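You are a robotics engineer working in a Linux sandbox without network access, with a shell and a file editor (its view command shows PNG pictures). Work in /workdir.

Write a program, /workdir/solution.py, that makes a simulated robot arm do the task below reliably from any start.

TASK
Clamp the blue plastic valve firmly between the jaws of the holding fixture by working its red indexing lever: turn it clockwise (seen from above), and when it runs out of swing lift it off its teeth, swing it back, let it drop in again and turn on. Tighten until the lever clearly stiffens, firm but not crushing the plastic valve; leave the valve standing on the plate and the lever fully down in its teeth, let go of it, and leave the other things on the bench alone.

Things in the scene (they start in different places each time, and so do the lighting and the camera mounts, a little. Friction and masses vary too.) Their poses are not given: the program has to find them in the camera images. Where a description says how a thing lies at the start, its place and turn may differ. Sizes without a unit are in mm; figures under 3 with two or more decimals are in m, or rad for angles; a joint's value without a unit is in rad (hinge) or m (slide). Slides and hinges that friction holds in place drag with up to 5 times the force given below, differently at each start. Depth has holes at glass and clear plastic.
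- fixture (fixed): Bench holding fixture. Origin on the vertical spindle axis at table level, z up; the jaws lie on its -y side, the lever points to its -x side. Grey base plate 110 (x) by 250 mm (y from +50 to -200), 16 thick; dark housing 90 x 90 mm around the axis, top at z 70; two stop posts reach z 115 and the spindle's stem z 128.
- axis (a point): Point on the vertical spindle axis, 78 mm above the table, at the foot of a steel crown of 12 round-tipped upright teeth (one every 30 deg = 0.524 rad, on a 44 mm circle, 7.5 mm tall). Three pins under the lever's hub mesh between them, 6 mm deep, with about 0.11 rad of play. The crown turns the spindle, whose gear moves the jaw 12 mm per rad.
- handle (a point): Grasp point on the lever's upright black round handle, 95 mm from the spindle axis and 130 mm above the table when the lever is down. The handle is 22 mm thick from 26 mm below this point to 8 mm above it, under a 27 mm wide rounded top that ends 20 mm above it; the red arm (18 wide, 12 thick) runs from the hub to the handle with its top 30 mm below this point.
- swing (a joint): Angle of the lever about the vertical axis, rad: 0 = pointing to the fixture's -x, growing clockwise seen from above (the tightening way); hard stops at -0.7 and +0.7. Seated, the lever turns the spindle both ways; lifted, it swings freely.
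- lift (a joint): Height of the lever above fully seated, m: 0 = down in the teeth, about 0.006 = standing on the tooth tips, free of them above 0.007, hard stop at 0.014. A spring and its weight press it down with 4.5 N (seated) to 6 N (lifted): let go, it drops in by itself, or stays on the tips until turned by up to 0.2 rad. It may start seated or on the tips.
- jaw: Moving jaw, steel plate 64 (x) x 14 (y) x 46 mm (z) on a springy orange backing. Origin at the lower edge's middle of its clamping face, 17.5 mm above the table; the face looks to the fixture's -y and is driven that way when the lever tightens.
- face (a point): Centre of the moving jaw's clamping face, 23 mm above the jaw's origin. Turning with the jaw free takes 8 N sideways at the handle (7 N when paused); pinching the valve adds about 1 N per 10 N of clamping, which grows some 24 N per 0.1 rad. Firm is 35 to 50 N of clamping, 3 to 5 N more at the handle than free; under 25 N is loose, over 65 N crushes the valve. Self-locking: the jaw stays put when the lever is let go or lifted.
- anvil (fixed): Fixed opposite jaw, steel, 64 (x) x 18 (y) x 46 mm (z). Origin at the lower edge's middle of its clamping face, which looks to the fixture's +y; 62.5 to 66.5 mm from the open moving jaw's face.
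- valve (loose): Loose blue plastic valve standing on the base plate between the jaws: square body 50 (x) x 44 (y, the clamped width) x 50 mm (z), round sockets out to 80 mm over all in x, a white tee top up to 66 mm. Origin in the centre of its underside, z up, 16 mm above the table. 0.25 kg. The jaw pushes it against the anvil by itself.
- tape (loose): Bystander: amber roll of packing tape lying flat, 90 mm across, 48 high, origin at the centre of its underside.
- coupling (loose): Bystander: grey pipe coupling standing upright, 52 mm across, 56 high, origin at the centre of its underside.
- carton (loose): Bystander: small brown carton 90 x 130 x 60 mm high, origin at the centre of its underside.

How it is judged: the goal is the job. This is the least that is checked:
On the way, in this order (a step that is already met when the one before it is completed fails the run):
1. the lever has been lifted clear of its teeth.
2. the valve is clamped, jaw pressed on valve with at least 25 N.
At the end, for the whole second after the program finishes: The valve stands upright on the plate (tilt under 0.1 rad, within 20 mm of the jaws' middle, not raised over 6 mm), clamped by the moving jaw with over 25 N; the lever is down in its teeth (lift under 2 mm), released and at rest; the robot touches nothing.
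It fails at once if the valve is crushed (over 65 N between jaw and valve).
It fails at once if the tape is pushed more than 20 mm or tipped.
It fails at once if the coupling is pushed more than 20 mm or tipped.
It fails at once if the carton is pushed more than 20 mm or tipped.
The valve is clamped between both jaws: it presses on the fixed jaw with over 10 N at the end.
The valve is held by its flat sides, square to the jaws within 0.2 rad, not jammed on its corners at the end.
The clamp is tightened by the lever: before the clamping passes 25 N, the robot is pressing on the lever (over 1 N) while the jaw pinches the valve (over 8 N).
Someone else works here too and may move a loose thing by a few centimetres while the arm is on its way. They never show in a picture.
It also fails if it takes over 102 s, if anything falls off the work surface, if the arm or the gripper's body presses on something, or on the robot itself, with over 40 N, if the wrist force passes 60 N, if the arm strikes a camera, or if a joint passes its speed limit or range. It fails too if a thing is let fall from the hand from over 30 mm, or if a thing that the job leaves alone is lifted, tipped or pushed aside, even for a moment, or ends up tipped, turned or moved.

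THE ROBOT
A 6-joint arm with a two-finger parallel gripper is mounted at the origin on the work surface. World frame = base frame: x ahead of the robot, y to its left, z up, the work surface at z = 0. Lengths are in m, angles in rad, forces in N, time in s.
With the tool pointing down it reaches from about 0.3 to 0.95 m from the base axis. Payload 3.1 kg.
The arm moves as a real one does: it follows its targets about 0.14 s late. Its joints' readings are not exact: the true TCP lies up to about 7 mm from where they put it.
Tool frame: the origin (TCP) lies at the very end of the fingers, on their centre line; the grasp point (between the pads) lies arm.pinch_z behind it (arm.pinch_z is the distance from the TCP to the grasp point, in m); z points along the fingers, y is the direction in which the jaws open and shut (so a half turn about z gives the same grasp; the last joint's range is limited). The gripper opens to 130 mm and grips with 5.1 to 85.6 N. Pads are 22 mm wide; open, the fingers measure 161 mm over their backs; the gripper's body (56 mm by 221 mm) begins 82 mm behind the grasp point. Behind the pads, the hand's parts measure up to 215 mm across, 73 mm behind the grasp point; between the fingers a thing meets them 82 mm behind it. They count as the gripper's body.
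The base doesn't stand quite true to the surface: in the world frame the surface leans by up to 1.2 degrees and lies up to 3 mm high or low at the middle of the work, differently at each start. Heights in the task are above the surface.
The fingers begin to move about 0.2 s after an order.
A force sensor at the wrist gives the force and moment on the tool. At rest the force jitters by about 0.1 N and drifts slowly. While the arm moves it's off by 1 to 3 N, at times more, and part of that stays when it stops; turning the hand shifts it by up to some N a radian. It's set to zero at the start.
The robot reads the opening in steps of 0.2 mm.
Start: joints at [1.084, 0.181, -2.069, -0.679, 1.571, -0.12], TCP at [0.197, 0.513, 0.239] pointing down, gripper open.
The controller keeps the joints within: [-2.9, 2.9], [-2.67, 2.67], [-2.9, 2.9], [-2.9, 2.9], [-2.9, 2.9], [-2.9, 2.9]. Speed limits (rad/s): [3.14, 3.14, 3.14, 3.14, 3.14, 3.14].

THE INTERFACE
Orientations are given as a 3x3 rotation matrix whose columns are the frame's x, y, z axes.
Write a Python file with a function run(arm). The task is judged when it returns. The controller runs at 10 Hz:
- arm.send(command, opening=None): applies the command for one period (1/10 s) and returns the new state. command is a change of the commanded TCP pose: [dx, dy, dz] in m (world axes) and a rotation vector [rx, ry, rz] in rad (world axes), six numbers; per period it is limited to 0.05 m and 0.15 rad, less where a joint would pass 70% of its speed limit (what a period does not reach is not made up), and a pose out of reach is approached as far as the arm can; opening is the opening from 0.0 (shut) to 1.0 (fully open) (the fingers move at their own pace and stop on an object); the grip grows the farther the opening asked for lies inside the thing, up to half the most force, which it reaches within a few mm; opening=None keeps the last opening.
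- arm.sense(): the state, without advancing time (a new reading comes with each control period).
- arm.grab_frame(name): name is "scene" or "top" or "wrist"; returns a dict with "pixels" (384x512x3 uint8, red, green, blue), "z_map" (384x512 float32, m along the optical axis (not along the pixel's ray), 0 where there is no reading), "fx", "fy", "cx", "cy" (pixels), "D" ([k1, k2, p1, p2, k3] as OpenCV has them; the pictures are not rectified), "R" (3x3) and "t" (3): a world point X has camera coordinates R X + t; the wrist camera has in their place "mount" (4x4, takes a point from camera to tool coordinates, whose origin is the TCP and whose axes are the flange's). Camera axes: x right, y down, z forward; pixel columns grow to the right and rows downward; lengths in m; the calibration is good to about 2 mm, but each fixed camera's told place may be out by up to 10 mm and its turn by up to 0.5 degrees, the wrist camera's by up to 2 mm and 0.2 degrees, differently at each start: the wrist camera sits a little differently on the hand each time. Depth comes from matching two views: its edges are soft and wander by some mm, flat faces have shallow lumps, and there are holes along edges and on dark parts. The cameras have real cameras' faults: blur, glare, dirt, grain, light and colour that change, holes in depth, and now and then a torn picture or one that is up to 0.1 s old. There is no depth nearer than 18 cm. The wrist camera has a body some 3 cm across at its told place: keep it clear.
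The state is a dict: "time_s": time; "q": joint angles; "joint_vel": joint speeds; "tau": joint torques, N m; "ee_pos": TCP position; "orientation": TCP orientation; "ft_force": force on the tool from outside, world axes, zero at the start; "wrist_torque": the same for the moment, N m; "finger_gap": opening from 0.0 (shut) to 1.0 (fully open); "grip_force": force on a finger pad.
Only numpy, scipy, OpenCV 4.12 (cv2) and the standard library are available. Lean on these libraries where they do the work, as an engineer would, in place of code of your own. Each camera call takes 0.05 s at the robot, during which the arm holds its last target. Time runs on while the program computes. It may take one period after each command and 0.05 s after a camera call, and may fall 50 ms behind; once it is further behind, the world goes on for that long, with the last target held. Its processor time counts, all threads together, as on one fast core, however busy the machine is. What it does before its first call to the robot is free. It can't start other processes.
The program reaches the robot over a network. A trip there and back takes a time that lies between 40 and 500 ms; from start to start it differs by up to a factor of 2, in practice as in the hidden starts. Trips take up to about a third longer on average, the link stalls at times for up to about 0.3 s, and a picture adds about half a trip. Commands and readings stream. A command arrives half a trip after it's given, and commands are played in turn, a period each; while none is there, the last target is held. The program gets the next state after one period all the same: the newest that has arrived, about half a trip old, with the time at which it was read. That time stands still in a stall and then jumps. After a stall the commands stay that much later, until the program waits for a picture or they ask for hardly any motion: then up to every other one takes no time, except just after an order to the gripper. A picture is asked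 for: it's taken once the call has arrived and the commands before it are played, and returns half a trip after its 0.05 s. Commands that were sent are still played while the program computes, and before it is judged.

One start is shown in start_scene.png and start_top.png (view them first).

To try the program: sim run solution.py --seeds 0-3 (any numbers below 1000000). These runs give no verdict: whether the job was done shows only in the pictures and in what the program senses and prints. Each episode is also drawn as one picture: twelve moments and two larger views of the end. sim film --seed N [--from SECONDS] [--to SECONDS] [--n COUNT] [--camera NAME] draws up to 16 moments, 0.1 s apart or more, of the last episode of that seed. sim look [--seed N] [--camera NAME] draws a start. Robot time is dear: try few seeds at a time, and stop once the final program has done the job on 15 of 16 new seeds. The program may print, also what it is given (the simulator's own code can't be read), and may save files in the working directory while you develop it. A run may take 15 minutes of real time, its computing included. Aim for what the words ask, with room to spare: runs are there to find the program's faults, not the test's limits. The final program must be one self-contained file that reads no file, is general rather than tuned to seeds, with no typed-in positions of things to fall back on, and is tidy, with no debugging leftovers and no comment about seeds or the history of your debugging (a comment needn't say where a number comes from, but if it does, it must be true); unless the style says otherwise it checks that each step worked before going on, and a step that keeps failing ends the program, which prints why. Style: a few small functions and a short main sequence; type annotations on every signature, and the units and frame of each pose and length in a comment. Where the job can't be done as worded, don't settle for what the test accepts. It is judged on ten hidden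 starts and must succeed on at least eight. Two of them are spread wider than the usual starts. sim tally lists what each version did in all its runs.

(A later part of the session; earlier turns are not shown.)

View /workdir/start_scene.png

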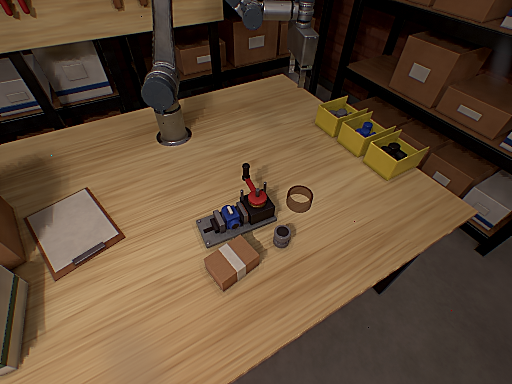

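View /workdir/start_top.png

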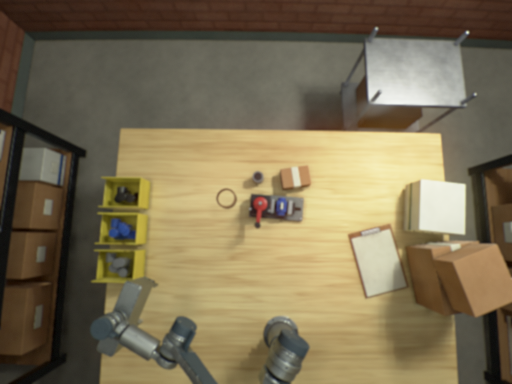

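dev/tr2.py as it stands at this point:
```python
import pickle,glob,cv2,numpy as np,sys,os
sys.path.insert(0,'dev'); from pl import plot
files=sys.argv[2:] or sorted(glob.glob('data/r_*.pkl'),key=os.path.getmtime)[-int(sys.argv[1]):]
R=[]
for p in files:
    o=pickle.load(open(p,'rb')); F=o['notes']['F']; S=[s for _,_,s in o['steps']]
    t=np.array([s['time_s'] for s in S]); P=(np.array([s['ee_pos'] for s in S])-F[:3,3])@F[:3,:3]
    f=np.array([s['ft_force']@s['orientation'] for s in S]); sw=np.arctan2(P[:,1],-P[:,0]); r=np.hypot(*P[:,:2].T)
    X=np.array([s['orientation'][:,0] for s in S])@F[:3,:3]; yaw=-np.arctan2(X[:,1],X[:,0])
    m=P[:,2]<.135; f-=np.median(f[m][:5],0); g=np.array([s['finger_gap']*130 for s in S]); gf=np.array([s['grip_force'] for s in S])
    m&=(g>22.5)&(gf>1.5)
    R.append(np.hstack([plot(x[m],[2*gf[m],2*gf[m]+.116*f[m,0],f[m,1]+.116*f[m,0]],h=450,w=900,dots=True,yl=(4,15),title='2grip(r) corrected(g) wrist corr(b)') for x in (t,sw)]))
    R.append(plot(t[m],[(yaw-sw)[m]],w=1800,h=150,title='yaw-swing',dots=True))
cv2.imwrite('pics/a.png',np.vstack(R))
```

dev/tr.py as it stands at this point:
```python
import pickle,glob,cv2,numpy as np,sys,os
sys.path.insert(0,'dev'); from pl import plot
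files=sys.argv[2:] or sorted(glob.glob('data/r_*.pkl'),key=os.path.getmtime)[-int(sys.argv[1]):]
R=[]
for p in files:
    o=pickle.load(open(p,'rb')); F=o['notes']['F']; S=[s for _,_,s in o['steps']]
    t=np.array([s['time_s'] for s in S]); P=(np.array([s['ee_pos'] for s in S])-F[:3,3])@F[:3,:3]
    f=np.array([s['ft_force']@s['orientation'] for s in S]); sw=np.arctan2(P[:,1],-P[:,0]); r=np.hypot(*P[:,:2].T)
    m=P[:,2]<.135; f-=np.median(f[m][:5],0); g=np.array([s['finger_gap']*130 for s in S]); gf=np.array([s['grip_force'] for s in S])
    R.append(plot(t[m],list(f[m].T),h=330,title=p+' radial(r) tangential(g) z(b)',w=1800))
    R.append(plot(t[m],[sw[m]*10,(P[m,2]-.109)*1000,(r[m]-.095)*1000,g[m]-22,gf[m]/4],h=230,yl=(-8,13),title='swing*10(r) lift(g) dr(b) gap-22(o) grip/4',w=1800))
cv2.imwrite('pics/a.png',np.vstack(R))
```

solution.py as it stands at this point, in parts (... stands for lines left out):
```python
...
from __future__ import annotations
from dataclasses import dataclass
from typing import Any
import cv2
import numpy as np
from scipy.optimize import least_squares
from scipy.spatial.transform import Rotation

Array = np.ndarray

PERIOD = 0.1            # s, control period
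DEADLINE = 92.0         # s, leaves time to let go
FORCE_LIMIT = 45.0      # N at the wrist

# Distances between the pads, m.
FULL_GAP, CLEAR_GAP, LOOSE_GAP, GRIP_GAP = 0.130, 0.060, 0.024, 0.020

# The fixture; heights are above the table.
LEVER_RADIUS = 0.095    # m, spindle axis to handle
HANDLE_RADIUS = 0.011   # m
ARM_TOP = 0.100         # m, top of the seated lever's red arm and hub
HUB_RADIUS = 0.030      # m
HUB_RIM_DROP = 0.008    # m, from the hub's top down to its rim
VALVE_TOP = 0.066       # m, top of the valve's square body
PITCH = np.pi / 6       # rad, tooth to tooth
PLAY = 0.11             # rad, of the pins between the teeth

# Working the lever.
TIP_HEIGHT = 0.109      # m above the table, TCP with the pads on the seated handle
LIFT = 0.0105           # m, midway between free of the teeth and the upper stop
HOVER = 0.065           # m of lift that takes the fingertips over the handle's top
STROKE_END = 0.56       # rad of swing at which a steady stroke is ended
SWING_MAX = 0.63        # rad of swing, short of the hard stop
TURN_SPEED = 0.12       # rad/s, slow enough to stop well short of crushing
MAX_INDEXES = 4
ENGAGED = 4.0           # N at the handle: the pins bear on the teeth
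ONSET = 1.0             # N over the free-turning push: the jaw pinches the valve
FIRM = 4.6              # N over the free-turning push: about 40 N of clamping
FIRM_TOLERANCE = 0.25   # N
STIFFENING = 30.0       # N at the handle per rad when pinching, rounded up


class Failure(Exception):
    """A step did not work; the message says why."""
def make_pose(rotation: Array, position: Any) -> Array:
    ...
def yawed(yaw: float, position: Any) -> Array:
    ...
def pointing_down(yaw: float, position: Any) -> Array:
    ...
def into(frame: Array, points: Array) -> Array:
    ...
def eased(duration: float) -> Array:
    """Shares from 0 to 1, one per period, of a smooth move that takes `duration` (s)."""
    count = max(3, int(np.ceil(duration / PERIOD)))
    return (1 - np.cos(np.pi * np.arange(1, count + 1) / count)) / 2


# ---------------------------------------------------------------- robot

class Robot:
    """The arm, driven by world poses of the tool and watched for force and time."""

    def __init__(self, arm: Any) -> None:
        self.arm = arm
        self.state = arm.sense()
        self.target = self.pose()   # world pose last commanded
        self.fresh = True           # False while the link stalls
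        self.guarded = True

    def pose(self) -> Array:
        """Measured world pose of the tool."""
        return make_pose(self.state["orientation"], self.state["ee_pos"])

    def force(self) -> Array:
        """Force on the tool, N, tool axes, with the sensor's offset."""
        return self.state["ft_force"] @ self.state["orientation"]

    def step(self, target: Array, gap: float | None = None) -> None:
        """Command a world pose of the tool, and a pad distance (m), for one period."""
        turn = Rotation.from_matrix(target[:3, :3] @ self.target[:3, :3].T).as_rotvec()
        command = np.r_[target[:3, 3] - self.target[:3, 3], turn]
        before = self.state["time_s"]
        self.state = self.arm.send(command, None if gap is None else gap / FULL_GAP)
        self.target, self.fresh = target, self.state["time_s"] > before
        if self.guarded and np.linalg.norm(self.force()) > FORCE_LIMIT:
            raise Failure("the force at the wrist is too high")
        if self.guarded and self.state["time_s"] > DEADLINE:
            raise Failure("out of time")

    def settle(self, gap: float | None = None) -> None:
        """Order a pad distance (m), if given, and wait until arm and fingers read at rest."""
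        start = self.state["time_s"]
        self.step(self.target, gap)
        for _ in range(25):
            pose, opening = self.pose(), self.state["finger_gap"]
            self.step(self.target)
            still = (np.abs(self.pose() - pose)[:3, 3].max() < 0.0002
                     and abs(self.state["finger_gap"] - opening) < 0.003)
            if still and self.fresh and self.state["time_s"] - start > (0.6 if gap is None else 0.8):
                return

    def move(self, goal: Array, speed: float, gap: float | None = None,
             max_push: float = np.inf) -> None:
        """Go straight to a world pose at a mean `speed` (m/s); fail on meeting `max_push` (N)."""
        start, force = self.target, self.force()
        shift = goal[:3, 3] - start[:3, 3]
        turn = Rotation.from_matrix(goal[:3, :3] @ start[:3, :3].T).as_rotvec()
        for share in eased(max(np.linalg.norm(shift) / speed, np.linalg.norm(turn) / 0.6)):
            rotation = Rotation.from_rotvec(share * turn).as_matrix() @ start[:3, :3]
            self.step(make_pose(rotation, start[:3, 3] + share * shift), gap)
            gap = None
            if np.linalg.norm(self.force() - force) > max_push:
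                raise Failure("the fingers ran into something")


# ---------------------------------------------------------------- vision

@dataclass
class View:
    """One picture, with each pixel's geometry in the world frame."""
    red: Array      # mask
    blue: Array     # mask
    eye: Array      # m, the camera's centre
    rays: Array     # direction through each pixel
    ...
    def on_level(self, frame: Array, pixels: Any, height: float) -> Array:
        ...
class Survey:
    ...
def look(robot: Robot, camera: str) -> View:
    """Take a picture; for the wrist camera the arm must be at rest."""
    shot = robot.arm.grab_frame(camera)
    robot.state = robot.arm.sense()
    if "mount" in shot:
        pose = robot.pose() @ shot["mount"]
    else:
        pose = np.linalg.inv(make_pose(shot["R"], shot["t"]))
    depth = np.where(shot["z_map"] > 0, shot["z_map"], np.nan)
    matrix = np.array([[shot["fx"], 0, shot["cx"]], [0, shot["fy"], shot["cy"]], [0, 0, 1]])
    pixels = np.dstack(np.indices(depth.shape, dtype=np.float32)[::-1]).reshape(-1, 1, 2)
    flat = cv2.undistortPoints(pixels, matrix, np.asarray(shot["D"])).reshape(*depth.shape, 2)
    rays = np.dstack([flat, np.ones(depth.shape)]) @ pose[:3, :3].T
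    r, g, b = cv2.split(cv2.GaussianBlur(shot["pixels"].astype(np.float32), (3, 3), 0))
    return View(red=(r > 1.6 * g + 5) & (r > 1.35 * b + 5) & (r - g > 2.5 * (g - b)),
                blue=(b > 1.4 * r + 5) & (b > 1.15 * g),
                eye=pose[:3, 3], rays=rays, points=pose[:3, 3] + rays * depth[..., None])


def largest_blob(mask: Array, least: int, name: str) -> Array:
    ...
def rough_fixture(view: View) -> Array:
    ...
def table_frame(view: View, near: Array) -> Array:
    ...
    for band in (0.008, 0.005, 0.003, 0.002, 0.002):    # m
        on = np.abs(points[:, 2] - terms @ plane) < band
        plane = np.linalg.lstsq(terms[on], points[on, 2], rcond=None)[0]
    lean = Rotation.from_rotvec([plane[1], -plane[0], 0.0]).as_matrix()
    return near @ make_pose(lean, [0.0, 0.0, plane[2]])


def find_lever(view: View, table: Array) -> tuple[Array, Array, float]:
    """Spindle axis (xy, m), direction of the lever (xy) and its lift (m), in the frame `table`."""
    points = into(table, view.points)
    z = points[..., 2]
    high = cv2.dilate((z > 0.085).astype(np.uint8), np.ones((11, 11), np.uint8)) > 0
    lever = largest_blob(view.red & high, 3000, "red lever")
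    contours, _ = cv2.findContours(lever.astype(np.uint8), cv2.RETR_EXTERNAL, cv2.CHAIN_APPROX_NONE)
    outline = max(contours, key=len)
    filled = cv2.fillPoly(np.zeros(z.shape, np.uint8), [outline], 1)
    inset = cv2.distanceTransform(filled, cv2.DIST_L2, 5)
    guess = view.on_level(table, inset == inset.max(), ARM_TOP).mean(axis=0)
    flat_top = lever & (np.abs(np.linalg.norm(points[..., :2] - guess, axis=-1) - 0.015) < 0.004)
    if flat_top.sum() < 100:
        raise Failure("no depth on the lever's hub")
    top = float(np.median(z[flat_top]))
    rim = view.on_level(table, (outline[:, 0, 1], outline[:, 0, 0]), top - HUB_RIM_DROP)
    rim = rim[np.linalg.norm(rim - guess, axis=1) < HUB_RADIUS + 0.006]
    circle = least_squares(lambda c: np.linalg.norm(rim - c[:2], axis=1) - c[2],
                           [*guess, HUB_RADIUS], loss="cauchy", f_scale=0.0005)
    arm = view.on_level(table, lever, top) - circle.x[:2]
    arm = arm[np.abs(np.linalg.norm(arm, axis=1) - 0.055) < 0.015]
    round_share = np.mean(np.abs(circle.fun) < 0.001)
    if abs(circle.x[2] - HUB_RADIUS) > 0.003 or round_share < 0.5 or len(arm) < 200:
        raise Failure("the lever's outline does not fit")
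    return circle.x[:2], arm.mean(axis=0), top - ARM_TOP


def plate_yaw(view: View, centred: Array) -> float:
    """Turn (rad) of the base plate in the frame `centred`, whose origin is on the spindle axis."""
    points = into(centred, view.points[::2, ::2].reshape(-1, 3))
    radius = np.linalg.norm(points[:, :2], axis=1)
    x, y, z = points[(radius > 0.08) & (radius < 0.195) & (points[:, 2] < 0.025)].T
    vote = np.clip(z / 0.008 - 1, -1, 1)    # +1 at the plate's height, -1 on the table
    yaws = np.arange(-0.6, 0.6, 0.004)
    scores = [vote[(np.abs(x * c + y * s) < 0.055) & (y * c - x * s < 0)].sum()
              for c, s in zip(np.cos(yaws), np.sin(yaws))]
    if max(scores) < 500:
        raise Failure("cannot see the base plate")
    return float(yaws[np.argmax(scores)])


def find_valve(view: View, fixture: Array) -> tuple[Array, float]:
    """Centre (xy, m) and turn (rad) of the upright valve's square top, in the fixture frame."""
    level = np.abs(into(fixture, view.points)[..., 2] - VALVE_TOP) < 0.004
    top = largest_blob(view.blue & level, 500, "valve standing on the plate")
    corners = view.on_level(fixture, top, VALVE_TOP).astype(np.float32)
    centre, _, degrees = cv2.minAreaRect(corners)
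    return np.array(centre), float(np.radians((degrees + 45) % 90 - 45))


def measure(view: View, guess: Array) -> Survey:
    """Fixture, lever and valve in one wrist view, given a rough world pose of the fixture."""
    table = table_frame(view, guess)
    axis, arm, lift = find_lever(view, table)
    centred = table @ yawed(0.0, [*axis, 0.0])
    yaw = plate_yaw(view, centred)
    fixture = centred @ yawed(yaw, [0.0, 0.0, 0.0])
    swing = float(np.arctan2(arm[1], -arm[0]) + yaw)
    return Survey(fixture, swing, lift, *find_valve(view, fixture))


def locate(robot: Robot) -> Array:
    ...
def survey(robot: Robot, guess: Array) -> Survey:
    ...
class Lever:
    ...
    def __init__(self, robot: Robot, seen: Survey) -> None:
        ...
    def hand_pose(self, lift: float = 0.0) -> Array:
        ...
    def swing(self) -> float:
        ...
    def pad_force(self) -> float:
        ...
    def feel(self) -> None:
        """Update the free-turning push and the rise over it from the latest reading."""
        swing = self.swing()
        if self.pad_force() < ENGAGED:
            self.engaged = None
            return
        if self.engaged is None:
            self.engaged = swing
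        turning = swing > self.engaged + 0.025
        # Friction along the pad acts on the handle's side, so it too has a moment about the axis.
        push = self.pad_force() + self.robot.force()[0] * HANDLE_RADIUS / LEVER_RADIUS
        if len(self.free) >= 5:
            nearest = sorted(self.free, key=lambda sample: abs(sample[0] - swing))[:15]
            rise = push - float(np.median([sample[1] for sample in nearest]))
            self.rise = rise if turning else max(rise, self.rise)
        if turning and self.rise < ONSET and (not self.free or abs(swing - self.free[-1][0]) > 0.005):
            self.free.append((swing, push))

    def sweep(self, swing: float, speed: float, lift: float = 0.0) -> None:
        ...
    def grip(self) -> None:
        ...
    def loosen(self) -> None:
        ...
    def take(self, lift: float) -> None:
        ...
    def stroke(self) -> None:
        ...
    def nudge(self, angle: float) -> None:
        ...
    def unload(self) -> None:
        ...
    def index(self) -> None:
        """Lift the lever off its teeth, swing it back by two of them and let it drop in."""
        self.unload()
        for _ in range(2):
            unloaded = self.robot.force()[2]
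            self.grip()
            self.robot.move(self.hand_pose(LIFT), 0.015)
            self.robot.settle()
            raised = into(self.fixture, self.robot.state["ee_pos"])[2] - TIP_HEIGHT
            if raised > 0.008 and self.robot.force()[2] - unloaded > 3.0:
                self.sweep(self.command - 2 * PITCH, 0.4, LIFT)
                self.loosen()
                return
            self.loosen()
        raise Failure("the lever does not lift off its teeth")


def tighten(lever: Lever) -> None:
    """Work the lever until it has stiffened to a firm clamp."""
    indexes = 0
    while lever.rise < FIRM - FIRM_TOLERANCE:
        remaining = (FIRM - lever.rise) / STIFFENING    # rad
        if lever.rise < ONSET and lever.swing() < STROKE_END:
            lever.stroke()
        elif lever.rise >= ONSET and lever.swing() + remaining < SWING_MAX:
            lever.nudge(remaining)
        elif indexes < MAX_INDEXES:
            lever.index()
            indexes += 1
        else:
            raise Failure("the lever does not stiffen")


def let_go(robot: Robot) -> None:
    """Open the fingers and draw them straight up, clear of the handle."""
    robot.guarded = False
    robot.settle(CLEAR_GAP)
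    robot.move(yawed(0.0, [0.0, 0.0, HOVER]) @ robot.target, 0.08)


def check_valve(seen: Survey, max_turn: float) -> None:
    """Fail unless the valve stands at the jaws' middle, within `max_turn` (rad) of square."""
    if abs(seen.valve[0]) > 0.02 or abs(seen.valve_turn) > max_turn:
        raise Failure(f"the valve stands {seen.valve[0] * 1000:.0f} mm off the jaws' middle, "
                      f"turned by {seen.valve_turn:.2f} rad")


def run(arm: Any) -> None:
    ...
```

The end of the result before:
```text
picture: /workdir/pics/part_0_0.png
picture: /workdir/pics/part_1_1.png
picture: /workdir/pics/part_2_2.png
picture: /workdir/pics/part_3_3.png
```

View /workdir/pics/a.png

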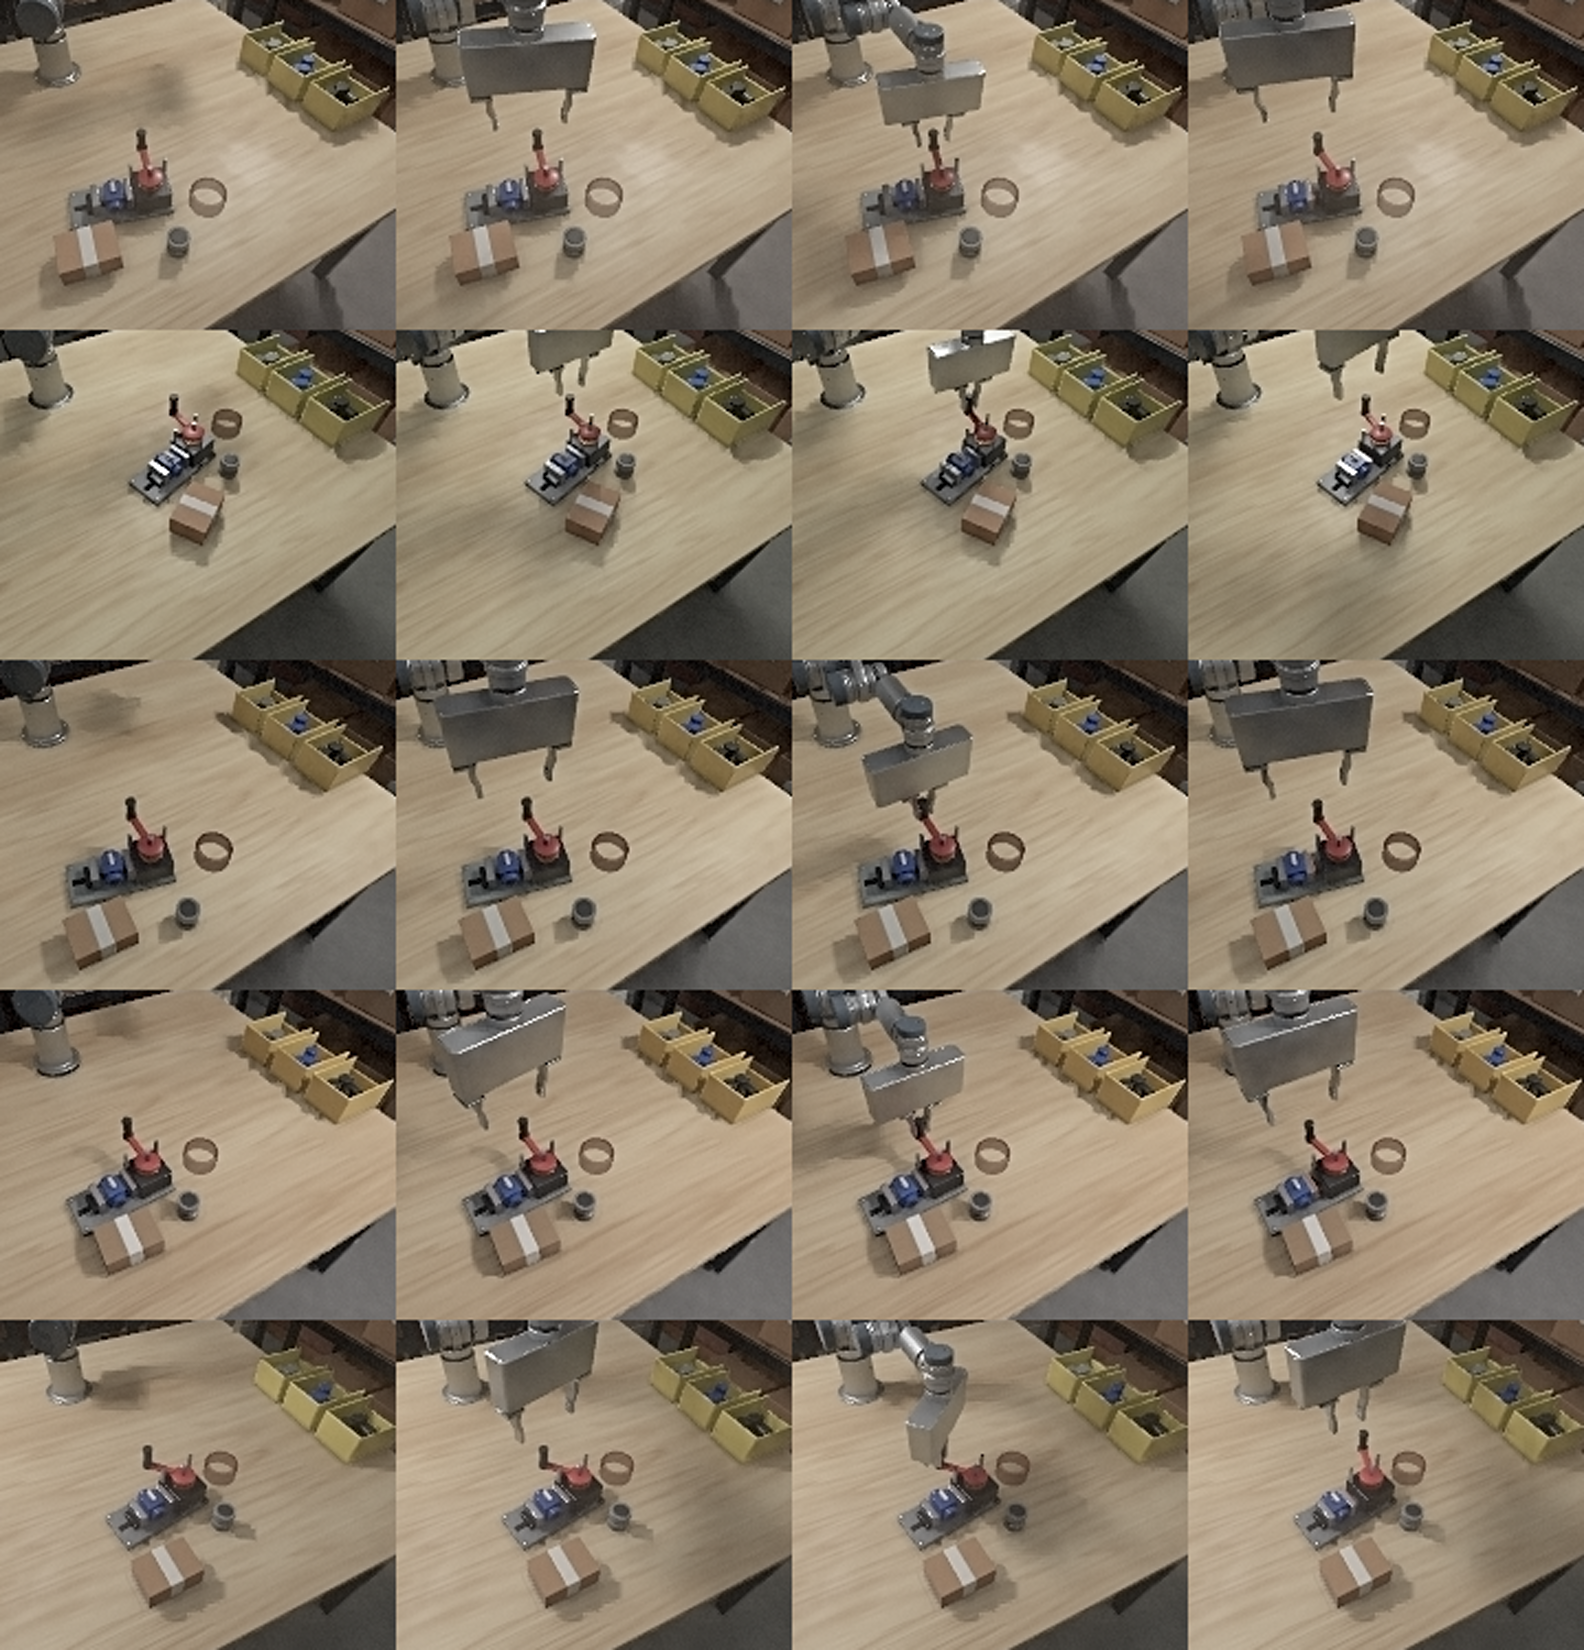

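```bash
cd /workdir; cp solution.py dev/v1.py; python3 - <<'E'
s=open('solution.py').read()
def rep(a,b):
    global s
    assert s.count(a)==1,a
    s=s.replace(a,b)
a=s.index('def find_lever'); b=s.index('def plate_yaw')
s=s[:a]+'''def outline(mask: Array) -> Array:
    """The longest outer contour of `mask`, as OpenCV gives it."""
    contours, _ = cv2.findContours(mask.astype(np.uint8), cv2.RETR_EXTERNAL, cv2.CHAIN_APPROX_NONE)
    return max(contours, key=len)


def find_lever(view: View, table: Array) -> tuple[Array, Array, float]:
    """Spindle axis (xy, m), direction of the lever (xy) and its lift (m), in the frame `table`."""
    points = into(table, view.points)
    xy, z = points[..., :2], points[..., 2]
    # Depth finds the hub and its height; the picture, with its sharper edges, places its rim.
    lever = largest_blob((z > 0.087) & (np.linalg.norm(xy, axis=-1) < 0.13), 3000, "lever")
    filled = cv2.fillPoly(np.zeros(z.shape, np.uint8), [outline(lever)], 1)
    inset = cv2.distanceTransform(filled, cv2.DIST_L2, 5)
    guess = view.on_level(table, inset == inset.max(), ARM_TOP).mean(axis=0)
    radius = np.linalg.norm(xy - guess, axis=-1)
    flat_top = lever & (np.abs(radius - 0.015) < 0.004)
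    if flat_top.sum() < 100:
        raise Failure("no depth on the lever's hub")
    top = float(np.median(z[flat_top]))
    near = cv2.dilate(filled, np.ones((11, 11), np.uint8)) > 0
    hub = largest_blob((view.red & near) | (view.glare & (inset > 0)), 3000, "red hub")
    columns, rows = outline(hub)[:, 0].T
    rim = view.on_level(table, (rows, columns), top - HUB_RIM_DROP)
    rim = rim[np.abs(np.linalg.norm(rim - guess, axis=1) - HUB_RADIUS) < 0.007]
    circle = least_squares(lambda c: np.linalg.norm(rim - c[:2], axis=1) - c[2],
                           [*guess, HUB_RADIUS], loss="cauchy", f_scale=0.0005)
    arm = xy[lever & (np.abs(radius - 0.055) < 0.015) & (np.abs(z - top) < 0.003)]
    on_rim = np.sum(np.abs(circle.fun) < 0.001)
    if abs(circle.x[2] - HUB_RADIUS) > 0.003 or on_rim < 100 or len(arm) < 200:
        raise Failure("the lever's outline does not fit")
    return circle.x[:2], arm.mean(axis=0) - circle.x[:2], top - ARM_TOP


'''+s[b:]
a=s.index('def find_valve'); b=s.index('def measure')
s=s[:a]+'''def find_valve(view: View, fixture: Array) -> tuple[Array, float]:
    """Centre (xy, m) and turn (rad) of the upright valve, from its tee top, in the fixture frame."""
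    x, y, z = np.moveaxis(into(fixture, view.points), -1, 0)
    between_jaws = (np.abs(x) < 0.06) & (y < -0.06) & (y > -0.13)
    tee = largest_blob(between_jaws & (np.abs(z - TEE_TOP) < 0.005), 150, "valve on the plate")
    xy = view.on_level(fixture, tee, TEE_TOP)
    spread = np.cov(xy.T)
    return xy.mean(axis=0), float(np.arctan2(2 * spread[0, 1], spread[0, 0] - spread[1, 1]) / 2)


'''+s[b:]
rep("VALVE_TOP = 0.066       # m, top of the valve's square body","TEE_TOP = 0.082         # m, top of the valve standing on the plate")
rep("    blue: Array     # mask\n","    blue: Array     # mask\n    glare: Array    # mask\n")
rep("(b > 1.15 * g),\n","(b > 1.15 * g), glare=r > 180,\n")
rep("TIP_HEIGHT = 0.109 ","TIP_HEIGHT = 0.107 ")
rep("FIRM = 4.6 ","FIRM = 4.7 ")
rep('''        if len(self.free) >= 5:
            nearest = sorted(self.free, key=lambda sample: abs(sample[0] - swing))[:15]
            rise = push - float(np.median([sample[1] for sample in nearest]))
''','''        # The free-turning push varies a little with the swing: compare with the nearest samples.
        nearest = sorted((abs(at - swing), free) for at, free in self.free if abs(at - swing) < 0.4)
        if len(nearest) >= 5:
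            rise = push - float(np.median([free for _, free in nearest[:15]]))
''')
a=s.index('def check_valve')
s=s[:a]+'''# ---------------------------------------------------------------- the valve

def carry_valve(robot: Robot, seen: Survey, x: float) -> None:
    """Take the valve by its tee top and stand it square at `x` (m, fixture frame)."""
    height = TEE_TOP - 0.012    # m above the table, of the TCP
    pick = seen.fixture @ pointing_down(seen.valve_turn, [*seen.valve, height])
    place = seen.fixture @ pointing_down(0.0, [x, seen.valve[1], height])
    robot.move(raised(pick, 0.1), 0.1, TEE_GAP)
    robot.settle()
    try:
        robot.move(pick, 0.05, max_push=12.0)
        robot.settle(0.0)
        if robot.state["grip_force"] > 10.0:
            for pose in (raised(pick, 0.002), raised(place, 0.002), place):
                robot.move(pose, 0.03, max_push=25.0)
            robot.settle()
    finally:
        robot.let_go(TEE_GAP, 0.1)


def centre_valve(robot: Robot, seen: Survey) -> Survey:
    """Put the valve back at the jaws' middle if it has been moved; returns the latest survey."""
    tries = 0
    while abs(seen.valve[0]) > 0.012 or abs(seen.valve_turn) > 0.25:
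        if tries == 2:
            raise Failure("the valve cannot be put at the jaws' middle")
        carry_valve(robot, seen, 0.0)
        seen, tries = survey(robot, seen.fixture), tries + 1
    return seen


# ---------------------------------------------------------------- the job

def clamp(robot: Robot, seen: Survey) -> float:
    """Take the lever, tighten and let go; returns how much the lever stiffened, N."""
    lever = Lever(robot, seen)
    try:
        lever.take(seen.lift)
        tighten(lever)
        lever.unload()
    finally:
        robot.let_go(CLEAR_GAP, HOVER)
    return lever.rise


def check_result(seen: Survey) -> None:
    """Fail unless the valve stands square at the jaws' middle and the lever is down."""
    if abs(seen.valve[0]) > 0.02 or abs(seen.valve_turn) > 0.2:
        raise Failure("the valve is not square at the jaws' middle")
    if seen.lift > 0.002:
        raise Failure("the lever is not down in its teeth")


def run(arm: Any) -> None:
    """Find the fixture, clamp the valve and check the result."""
    robot = Robot(arm)
    try:
        seen = centre_valve(robot, survey(robot, locate(robot)))
        rise = clamp(robot, seen)
        check_result(survey(robot, seen.fixture))
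        print(f"Valve clamped: the lever stiffened by {rise:.1f} N.")
    except Failure as failure:
        print(f"Stopped: {failure}.")
'''
a=s.index('def let_go'); b=s.index('# ---------------------------------------------------------------- the valve')
s=s[:a]+s[b:]
rep('''                raise Failure("the fingers ran into something")
''','''                raise Failure("the fingers ran into something")

    def let_go(self, gap: float, height: float) -> None:
        """Open to `gap` (m) and draw the fingers straight up by `height` (m), come what may."""
        self.guarded = False
        self.settle(gap)
        self.move(raised(self.target, height), 0.08)
        self.guarded = True
''')
rep('''def into(''','''def raised(pose: Array, height: float) -> Array:
    """The world pose `pose`, moved up by `height` (m)."""
    return yawed(0.0, [0.0, 0.0, height]) @ pose


def into(''')
rep("FULL_GAP, CLEAR_GAP, LOOSE_GAP, GRIP_GAP = 0.130, 0.060, 0.024, 0.020","""FULL_GAP = 0.130
CLEAR_GAP = 0.060       # passes over the handle's top
LOOSE_GAP = 0.024       # round the handle, touching it on one side only
GRIP_GAP = 0.020        # grips the handle
TEE_GAP = 0.030         # passes over the valve's tee top""")
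rep("            raised = into","            lift = into")
rep("if raised > 0.008","if lift > 0.008")
rep('''        if self.guarded and self.state["time_s"] > DEADLINE:
            raise Failure("out of time")
''','')
rep("watched for force and time","watched for too much force")
rep('''        if lever.rise < ONSET and lever.swing() < STROKE_END:
            lever.stroke()''','''        if lever.robot.state["time_s"] > DEADLINE:
            raise Failure("out of time")
        if lever.rise < ONSET and lever.swing() < STROKE_END:
            lever.stroke()''')
rep("DEADLINE = 92.0         # s, leaves time to let go","DEADLINE = 92.0         # s, after which no new move of the lever is begun")
open('solution.py','w').write(s)
E
cat > dev/t3.py <<'E'
import pickle,glob,sys,numpy as np,cv2,os
sys.path[:0]=['.','dev']; import solution as N, v1 as O
np.set_printoptions(precision=1,suppress=True)
class A:
    def __init__(s,f,st): s.f,s.st=f,st
    def sense(s): return s.st
    def grab_frame(s,n): return s.f
for p in sorted(glob.glob('data/r_*.pkl'),key=os.path.getmtime)[-int(sys.argv[1]):]:
    o=pickle.load(open(p,'rb')); print(p)
    for n,f,s in o['frames']:
        v=N.look(N.Robot(A(f,s)),n)
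        if n!='wrist': g=N.rough_fixture(v); continue
        try: S=N.measure(v,g)
        except N.Failure as e: print('FAIL',e); continue
        P=N.into(S.fixture,v.points); cap=P[(abs(P[...,2]-.15-S.lift)<.003)&(np.hypot(P[...,0],P[...,1])<.12)]; c=cap.mean(0) if len(cap)>700 else np.full(3,np.nan)
        ov=O.find_valve(v,S.fixture)
        print('  ',S.fixture[:3,3]*1e3,'sw %.3f cap sw %.3f r %.1f lift %.1f'%(S.swing,np.arctan2(c[1],-c[0]),np.hypot(*c[:2])*1e3,S.lift*1e3),S.valve*1e3,'%.3f'%S.valve_turn,ov[0]*1e3,'%.3f'%ov[1])
E
python3 dev/t3.py 6
```

```text
data/r_14002656101.pkl
   [625.5 131.5   8. ] sw -0.549 cap sw -0.546 r 93.3 lift -0.1 [  2.2 -93.4] -0.034 [  2.8 -92.2] -0.021
   [625.9 131.8   8.2] sw 0.186 cap sw nan r nan lift 0.0 [   2.  -102.5] -0.022 [   1.3 -102.8] -0.008
data/r_14004306382.pkl
   [601.1 135.4   3.9] sw -0.593 cap sw -0.588 r 93.7 lift 0.1 [ -3.  -93.3] -0.091 [ -2.5 -92.9] -0.024
   [601.2 136.2   3.9] sw 0.429 cap sw nan r nan lift 0.2 [  -2.2 -104.9] 0.044 [  -2.7 -105.2] -0.006
data/r_14261229196.pkl
   [614.2  42.5   0.7] sw 0.009 cap sw 0.007 r 94.1 lift 0.6 [  3.3 -96.7] -0.038 [  0.9 -96.2] -0.002
   [614.7  44.    1. ] sw 0.009 cap sw 0.002 r 93.8 lift 0.6 [  2.6 -96.6] -0.017 [  1.7 -95.8] -0.015
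   [614.3  42.2   0.7] sw 0.009 cap sw 0.001 r 93.6 lift 0.5 [  3.7 -96.9] -0.006 [  1.9 -96.3] -0.012
   [614.1  42.2   0.5] sw 0.024 cap sw 0.011 r 93.3 lift 0.6 [  2.2 -96.1] -0.053 [  2.3 -96. ] -0.005
   [614.5  42.4   0.7] sw -0.170 cap sw -0.178 r 93.0 lift 0.6 [   1.8 -105.2] -0.018 [   2.3 -105.2] -0.004
   [614.5  42.4   0.6] sw -0.172 cap sw -0.181 r 93.2 lift 0.6 [   2.5 -105.4] -0.052 [   2.7 -105.1] -0.006
data/r_14272720557.pkl
   [660.3  43.9   4.8] sw -0.226 cap sw -0.226 r 92.2 lift 5.6 [ -1.7 -90.7] 0.039 [ -1.2 -90.9] -0.030
   [660.2  43.9   4.7] sw -0.228 cap sw -0.229 r 92.5 lift 5.6 [ -1.  -90.6] 0.007 [ -1.5 -90.8] -0.024
   [660.5  43.8   4.8] sw -0.265 cap sw -0.267 r 92.7 lift -0.2 [  -0.1 -103. ] 0.047 [  -1.2 -103. ] 0.001
   [660.4  44.    4.8] sw -0.270 cap sw -0.267 r 92.5 lift -0.3 [  -0.1 -102.9] 0.040 [   0.1 -103. ] 0.007
data/r_14284329195.pkl
   [503.6 254.7   8.4] sw 0.241 cap sw 0.238 r 92.5 lift 5.2 [  1.2 -95.4] -0.001 [  0.5 -95.5] 0.027
   [503.7 254.7   8.5] sw 0.234 cap sw 0.236 r 92.3 lift 5.3 [  1.4 -95.3] 0.008 [  0.5 -95.7] 0.021
   [504.1 254.8   8.5] sw 0.367 cap sw 0.365 r 92.8 lift -0.6 [   2.4 -102.8] 0.103 [   1.2 -104.1] -0.003
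   [504.1 254.8   8.5] sw 0.371 cap sw 0.366 r 92.3 lift -0.7 [   1.8 -102.7] 0.043 [   0.5 -104.1] -0.007
data/r_14285158672.pkl
   [639.3  32.    6.1] sw -0.011 cap sw -0.017 r 93.8 lift 0.2 [ -1.1 -89.2] -0.090 [ -0.4 -88.7] -0.091
   [639.3  32.1   6.2] sw -0.015 cap sw -0.018 r 93.5 lift 0.4 [  1.4 -89.7] -0.121 [  0.7 -88.8] -0.047
   [639.2  32.    6.2] sw -0.016 cap sw -0.009 r 93.3 lift 0.3 [  1.2 -90.1] -0.092 [  0.7 -89.2] -0.061
   [639.   32.    5.9] sw -0.006 cap sw -0.010 r 92.4 lift 0.4 [ -0.8 -89.6] -0.101 [  0.  -89.2] -0.072
   [639.   32.1   5.9] sw -0.006 cap sw -0.013 r 92.2 lift 0.4 [  0.7 -88.3] 0.007 [  0.7 -88.8] 0.003
   [639.   32.    5.9] sw 0.000 cap sw -0.006 r 92.4 lift 0.4 [  0.5 -88.6] -0.034 [  1.2 -88.4] -0.079
   [639.4  31.6   6.4] sw -0.022 cap sw -0.017 r 93.3 lift 0.4 [  0.9 -90.5] -0.001 [  0.5 -89.7] -0.059
   [639.5  32.    6.4] sw -0.023 cap sw -0.015 r 93.8 lift 0.4 [  3.9 -91.8] 0.270 [ -0.  -90.1] -0.057
   [639.2  31.8   6.2] sw -0.335 cap sw -0.323 r 93.7 lift 0.5 [   1.6 -102.6] -0.078 [   1.  -102.9] -0.004
   [639.1  32.    6.1] sw -0.335 cap sw -0.326 r 93.0 lift 0.3 [   1.5 -102.8] -0.062 [   0.8 -102.9] -0.005
   [639.4  31.9   6.3] sw -0.336 cap sw -0.329 r 93.6 lift 0.5 [   2.6 -103. ] -0.026 [   0.1 -102.9] -0.007
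   [638.9  31.9   5.8] sw -0.327 cap sw -0.336 r 93.9 lift 0.4 [   2.8 -102.8] 0.023 [   1.  -102.6] -0.000
   [638.9  32.    5.8] sw -0.326 cap sw -0.336 r 93.7 lift 0.5 [   2.2 -102.8] 0.018 [   1.8 -102.6] 0.003
   [639.   31.9   5.9] sw -0.330 cap sw -0.336 r 93.9 lift 0.4 [   2.  -103.1] 0.030 [   1.  -102.6] 0.004
   [639.5  32.    6.4] sw -0.337 cap sw -0.333 r 94.3 lift 0.4 [  -0.3 -103.7] 0.030 [   0.8 -103.2] -0.009
   [639.5  32.    6.3] sw -0.337 cap sw -0.332 r 93.9 lift 0.4 [   7.1 -103.9] 0.259 [   0.4 -103.4] 0.008
```

```bash
cd /workdir; python3 - <<'E'
s=open('solution.py').read(); o=open('dev/v1.py').read()
f=lambda t:(t.index('def find_valve'),t.index('def measure'))
a,b=f(s); c,d=f(o)
s=s[:a]+o[c:d]+s[b:]
s=s.replace("TEE_TOP = 0.082         # m, top of the valve standing on the plate","VALVE_TOP = 0.066       # m, top of the valve's square body\nTEE_TOP = 0.082         # m, top of the valve's tee")
open('solution.py','w').write(s)
E
cat > dev/disp.py <<'E'

_cv=centre_valve
def centre_valve(robot,seen):
    carry_valve(robot,seen,0.026 if seen.valve[0]>0 else -0.026)
    return _cv(robot,survey(robot,seen.fixture))
E
cat solution.py dev/hook.py dev/disp.py dev/rec.py > dev/x.py; sim run dev/x.py --seeds 1; sim run dev/x.py --seeds 8;  python3 dev/tr2.py 2; cp pics/a.png pics/b.png; python3 dev/tr.py 2
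```

View /workdir/pics/a.png

View /workdir/pics/b.png

```text
seed 1: ran (81.04 s, 0.49 s of it while the program computed)
  peaks (forces smoothed over 0.04 s; joint_speed as a share of its limit): {'wrist_N': 14.01, 'joint_speed': 0.33}
  printed:
    t3.8 axis [0.5037 0.2547 0.0085] yaw 0.267 swing 0.234 lift 5.3 valve [  0.5 -95.7] 0.021
    t14.8 axis [0.504  0.2548 0.0085] yaw 0.263 swing 0.233 lift 5.1 valve [ 26.3 -86.9] 0.015
    t25.4 axis [0.5041 0.2548 0.0085] yaw 0.267 swing 0.231 lift 5.1 valve [ -0.5 -88.7] -0.038
     t35.5 stroke sw 0.586 cmd 0.603 pad 8.89 rise 0.00
     t44.7 index sw -0.524 cmd -0.527 pad 0.45 rise 0.00
     t55.0 stroke sw 0.598 cmd 0.637 pad 8.34 rise -0.06
     t64.3 index sw -0.512 cmd -0.515 pad 0.44 rise -0.06
     t72.0 stroke sw 0.294 cmd 0.337 pad 10.36 rise 1.95
     t73.5 nudge sw 0.378 cmd 0.429 pad 12.72 rise 4.17
     t74.4 nudge sw 0.395 cmd 0.447 pad 13.18 rise 4.63
    t79.6 axis [0.5043 0.2548 0.0086] yaw 0.267 swing 0.379 lift -0.6 valve [  -1.7 -103.8] -0.009
    Valve clamped: the lever stiffened by 4.6 N.
    /workdir/data/r_14514740495.pkl
seed 1 drawn, picture: /workdir/pics/film_14_1.png
1 run
seed 8: ran (69.82 s, 0.49 s of it while the program computed)
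  peaks (forces smoothed over 0.04 s; joint_speed as a share of its limit): {'wrist_N': 13.81, 'joint_speed': 0.31}
  printed:
    t4.6 axis [0.601  0.1354 0.0039] yaw 0.163 swing -0.595 lift 0.2 valve [ -2.2 -92.7] -0.022
    t15.6 axis [0.6013 0.1356 0.0039] yaw 0.167 swing -0.585 lift 0.3 valve [-26.  -90.4] -0.004
    t26.1 axis [0.6013 0.1356 0.0039] yaw 0.167 swing -0.579 lift 0.2 valve [ -0.2 -88.8] 0.014
     t43.2 stroke sw 0.604 cmd 0.645 pad 8.53 rise -0.04
     t52.5 index sw -0.519 cmd -0.508 pad 0.27 rise -0.04
     t60.5 stroke sw 0.315 cmd 0.368 pad 10.43 rise 2.15
     t61.9 nudge sw 0.394 cmd 0.453 pad 12.91 rise 4.40
     t62.7 nudge sw 0.403 cmd 0.463 pad 13.21 rise 4.66
    t68.4 axis [0.6011 0.1359 0.0039] yaw 0.163 swing 0.363 lift 0.2 valve [ 1.000e-01 -1.053e+02] -0.002
    Valve clamped: the lever stiffened by 4.7 N.
    /workdir/data/r_14597539464.pkl
seed 8 drawn, picture: /workdir/pics/film_15_8.png
1 run
```

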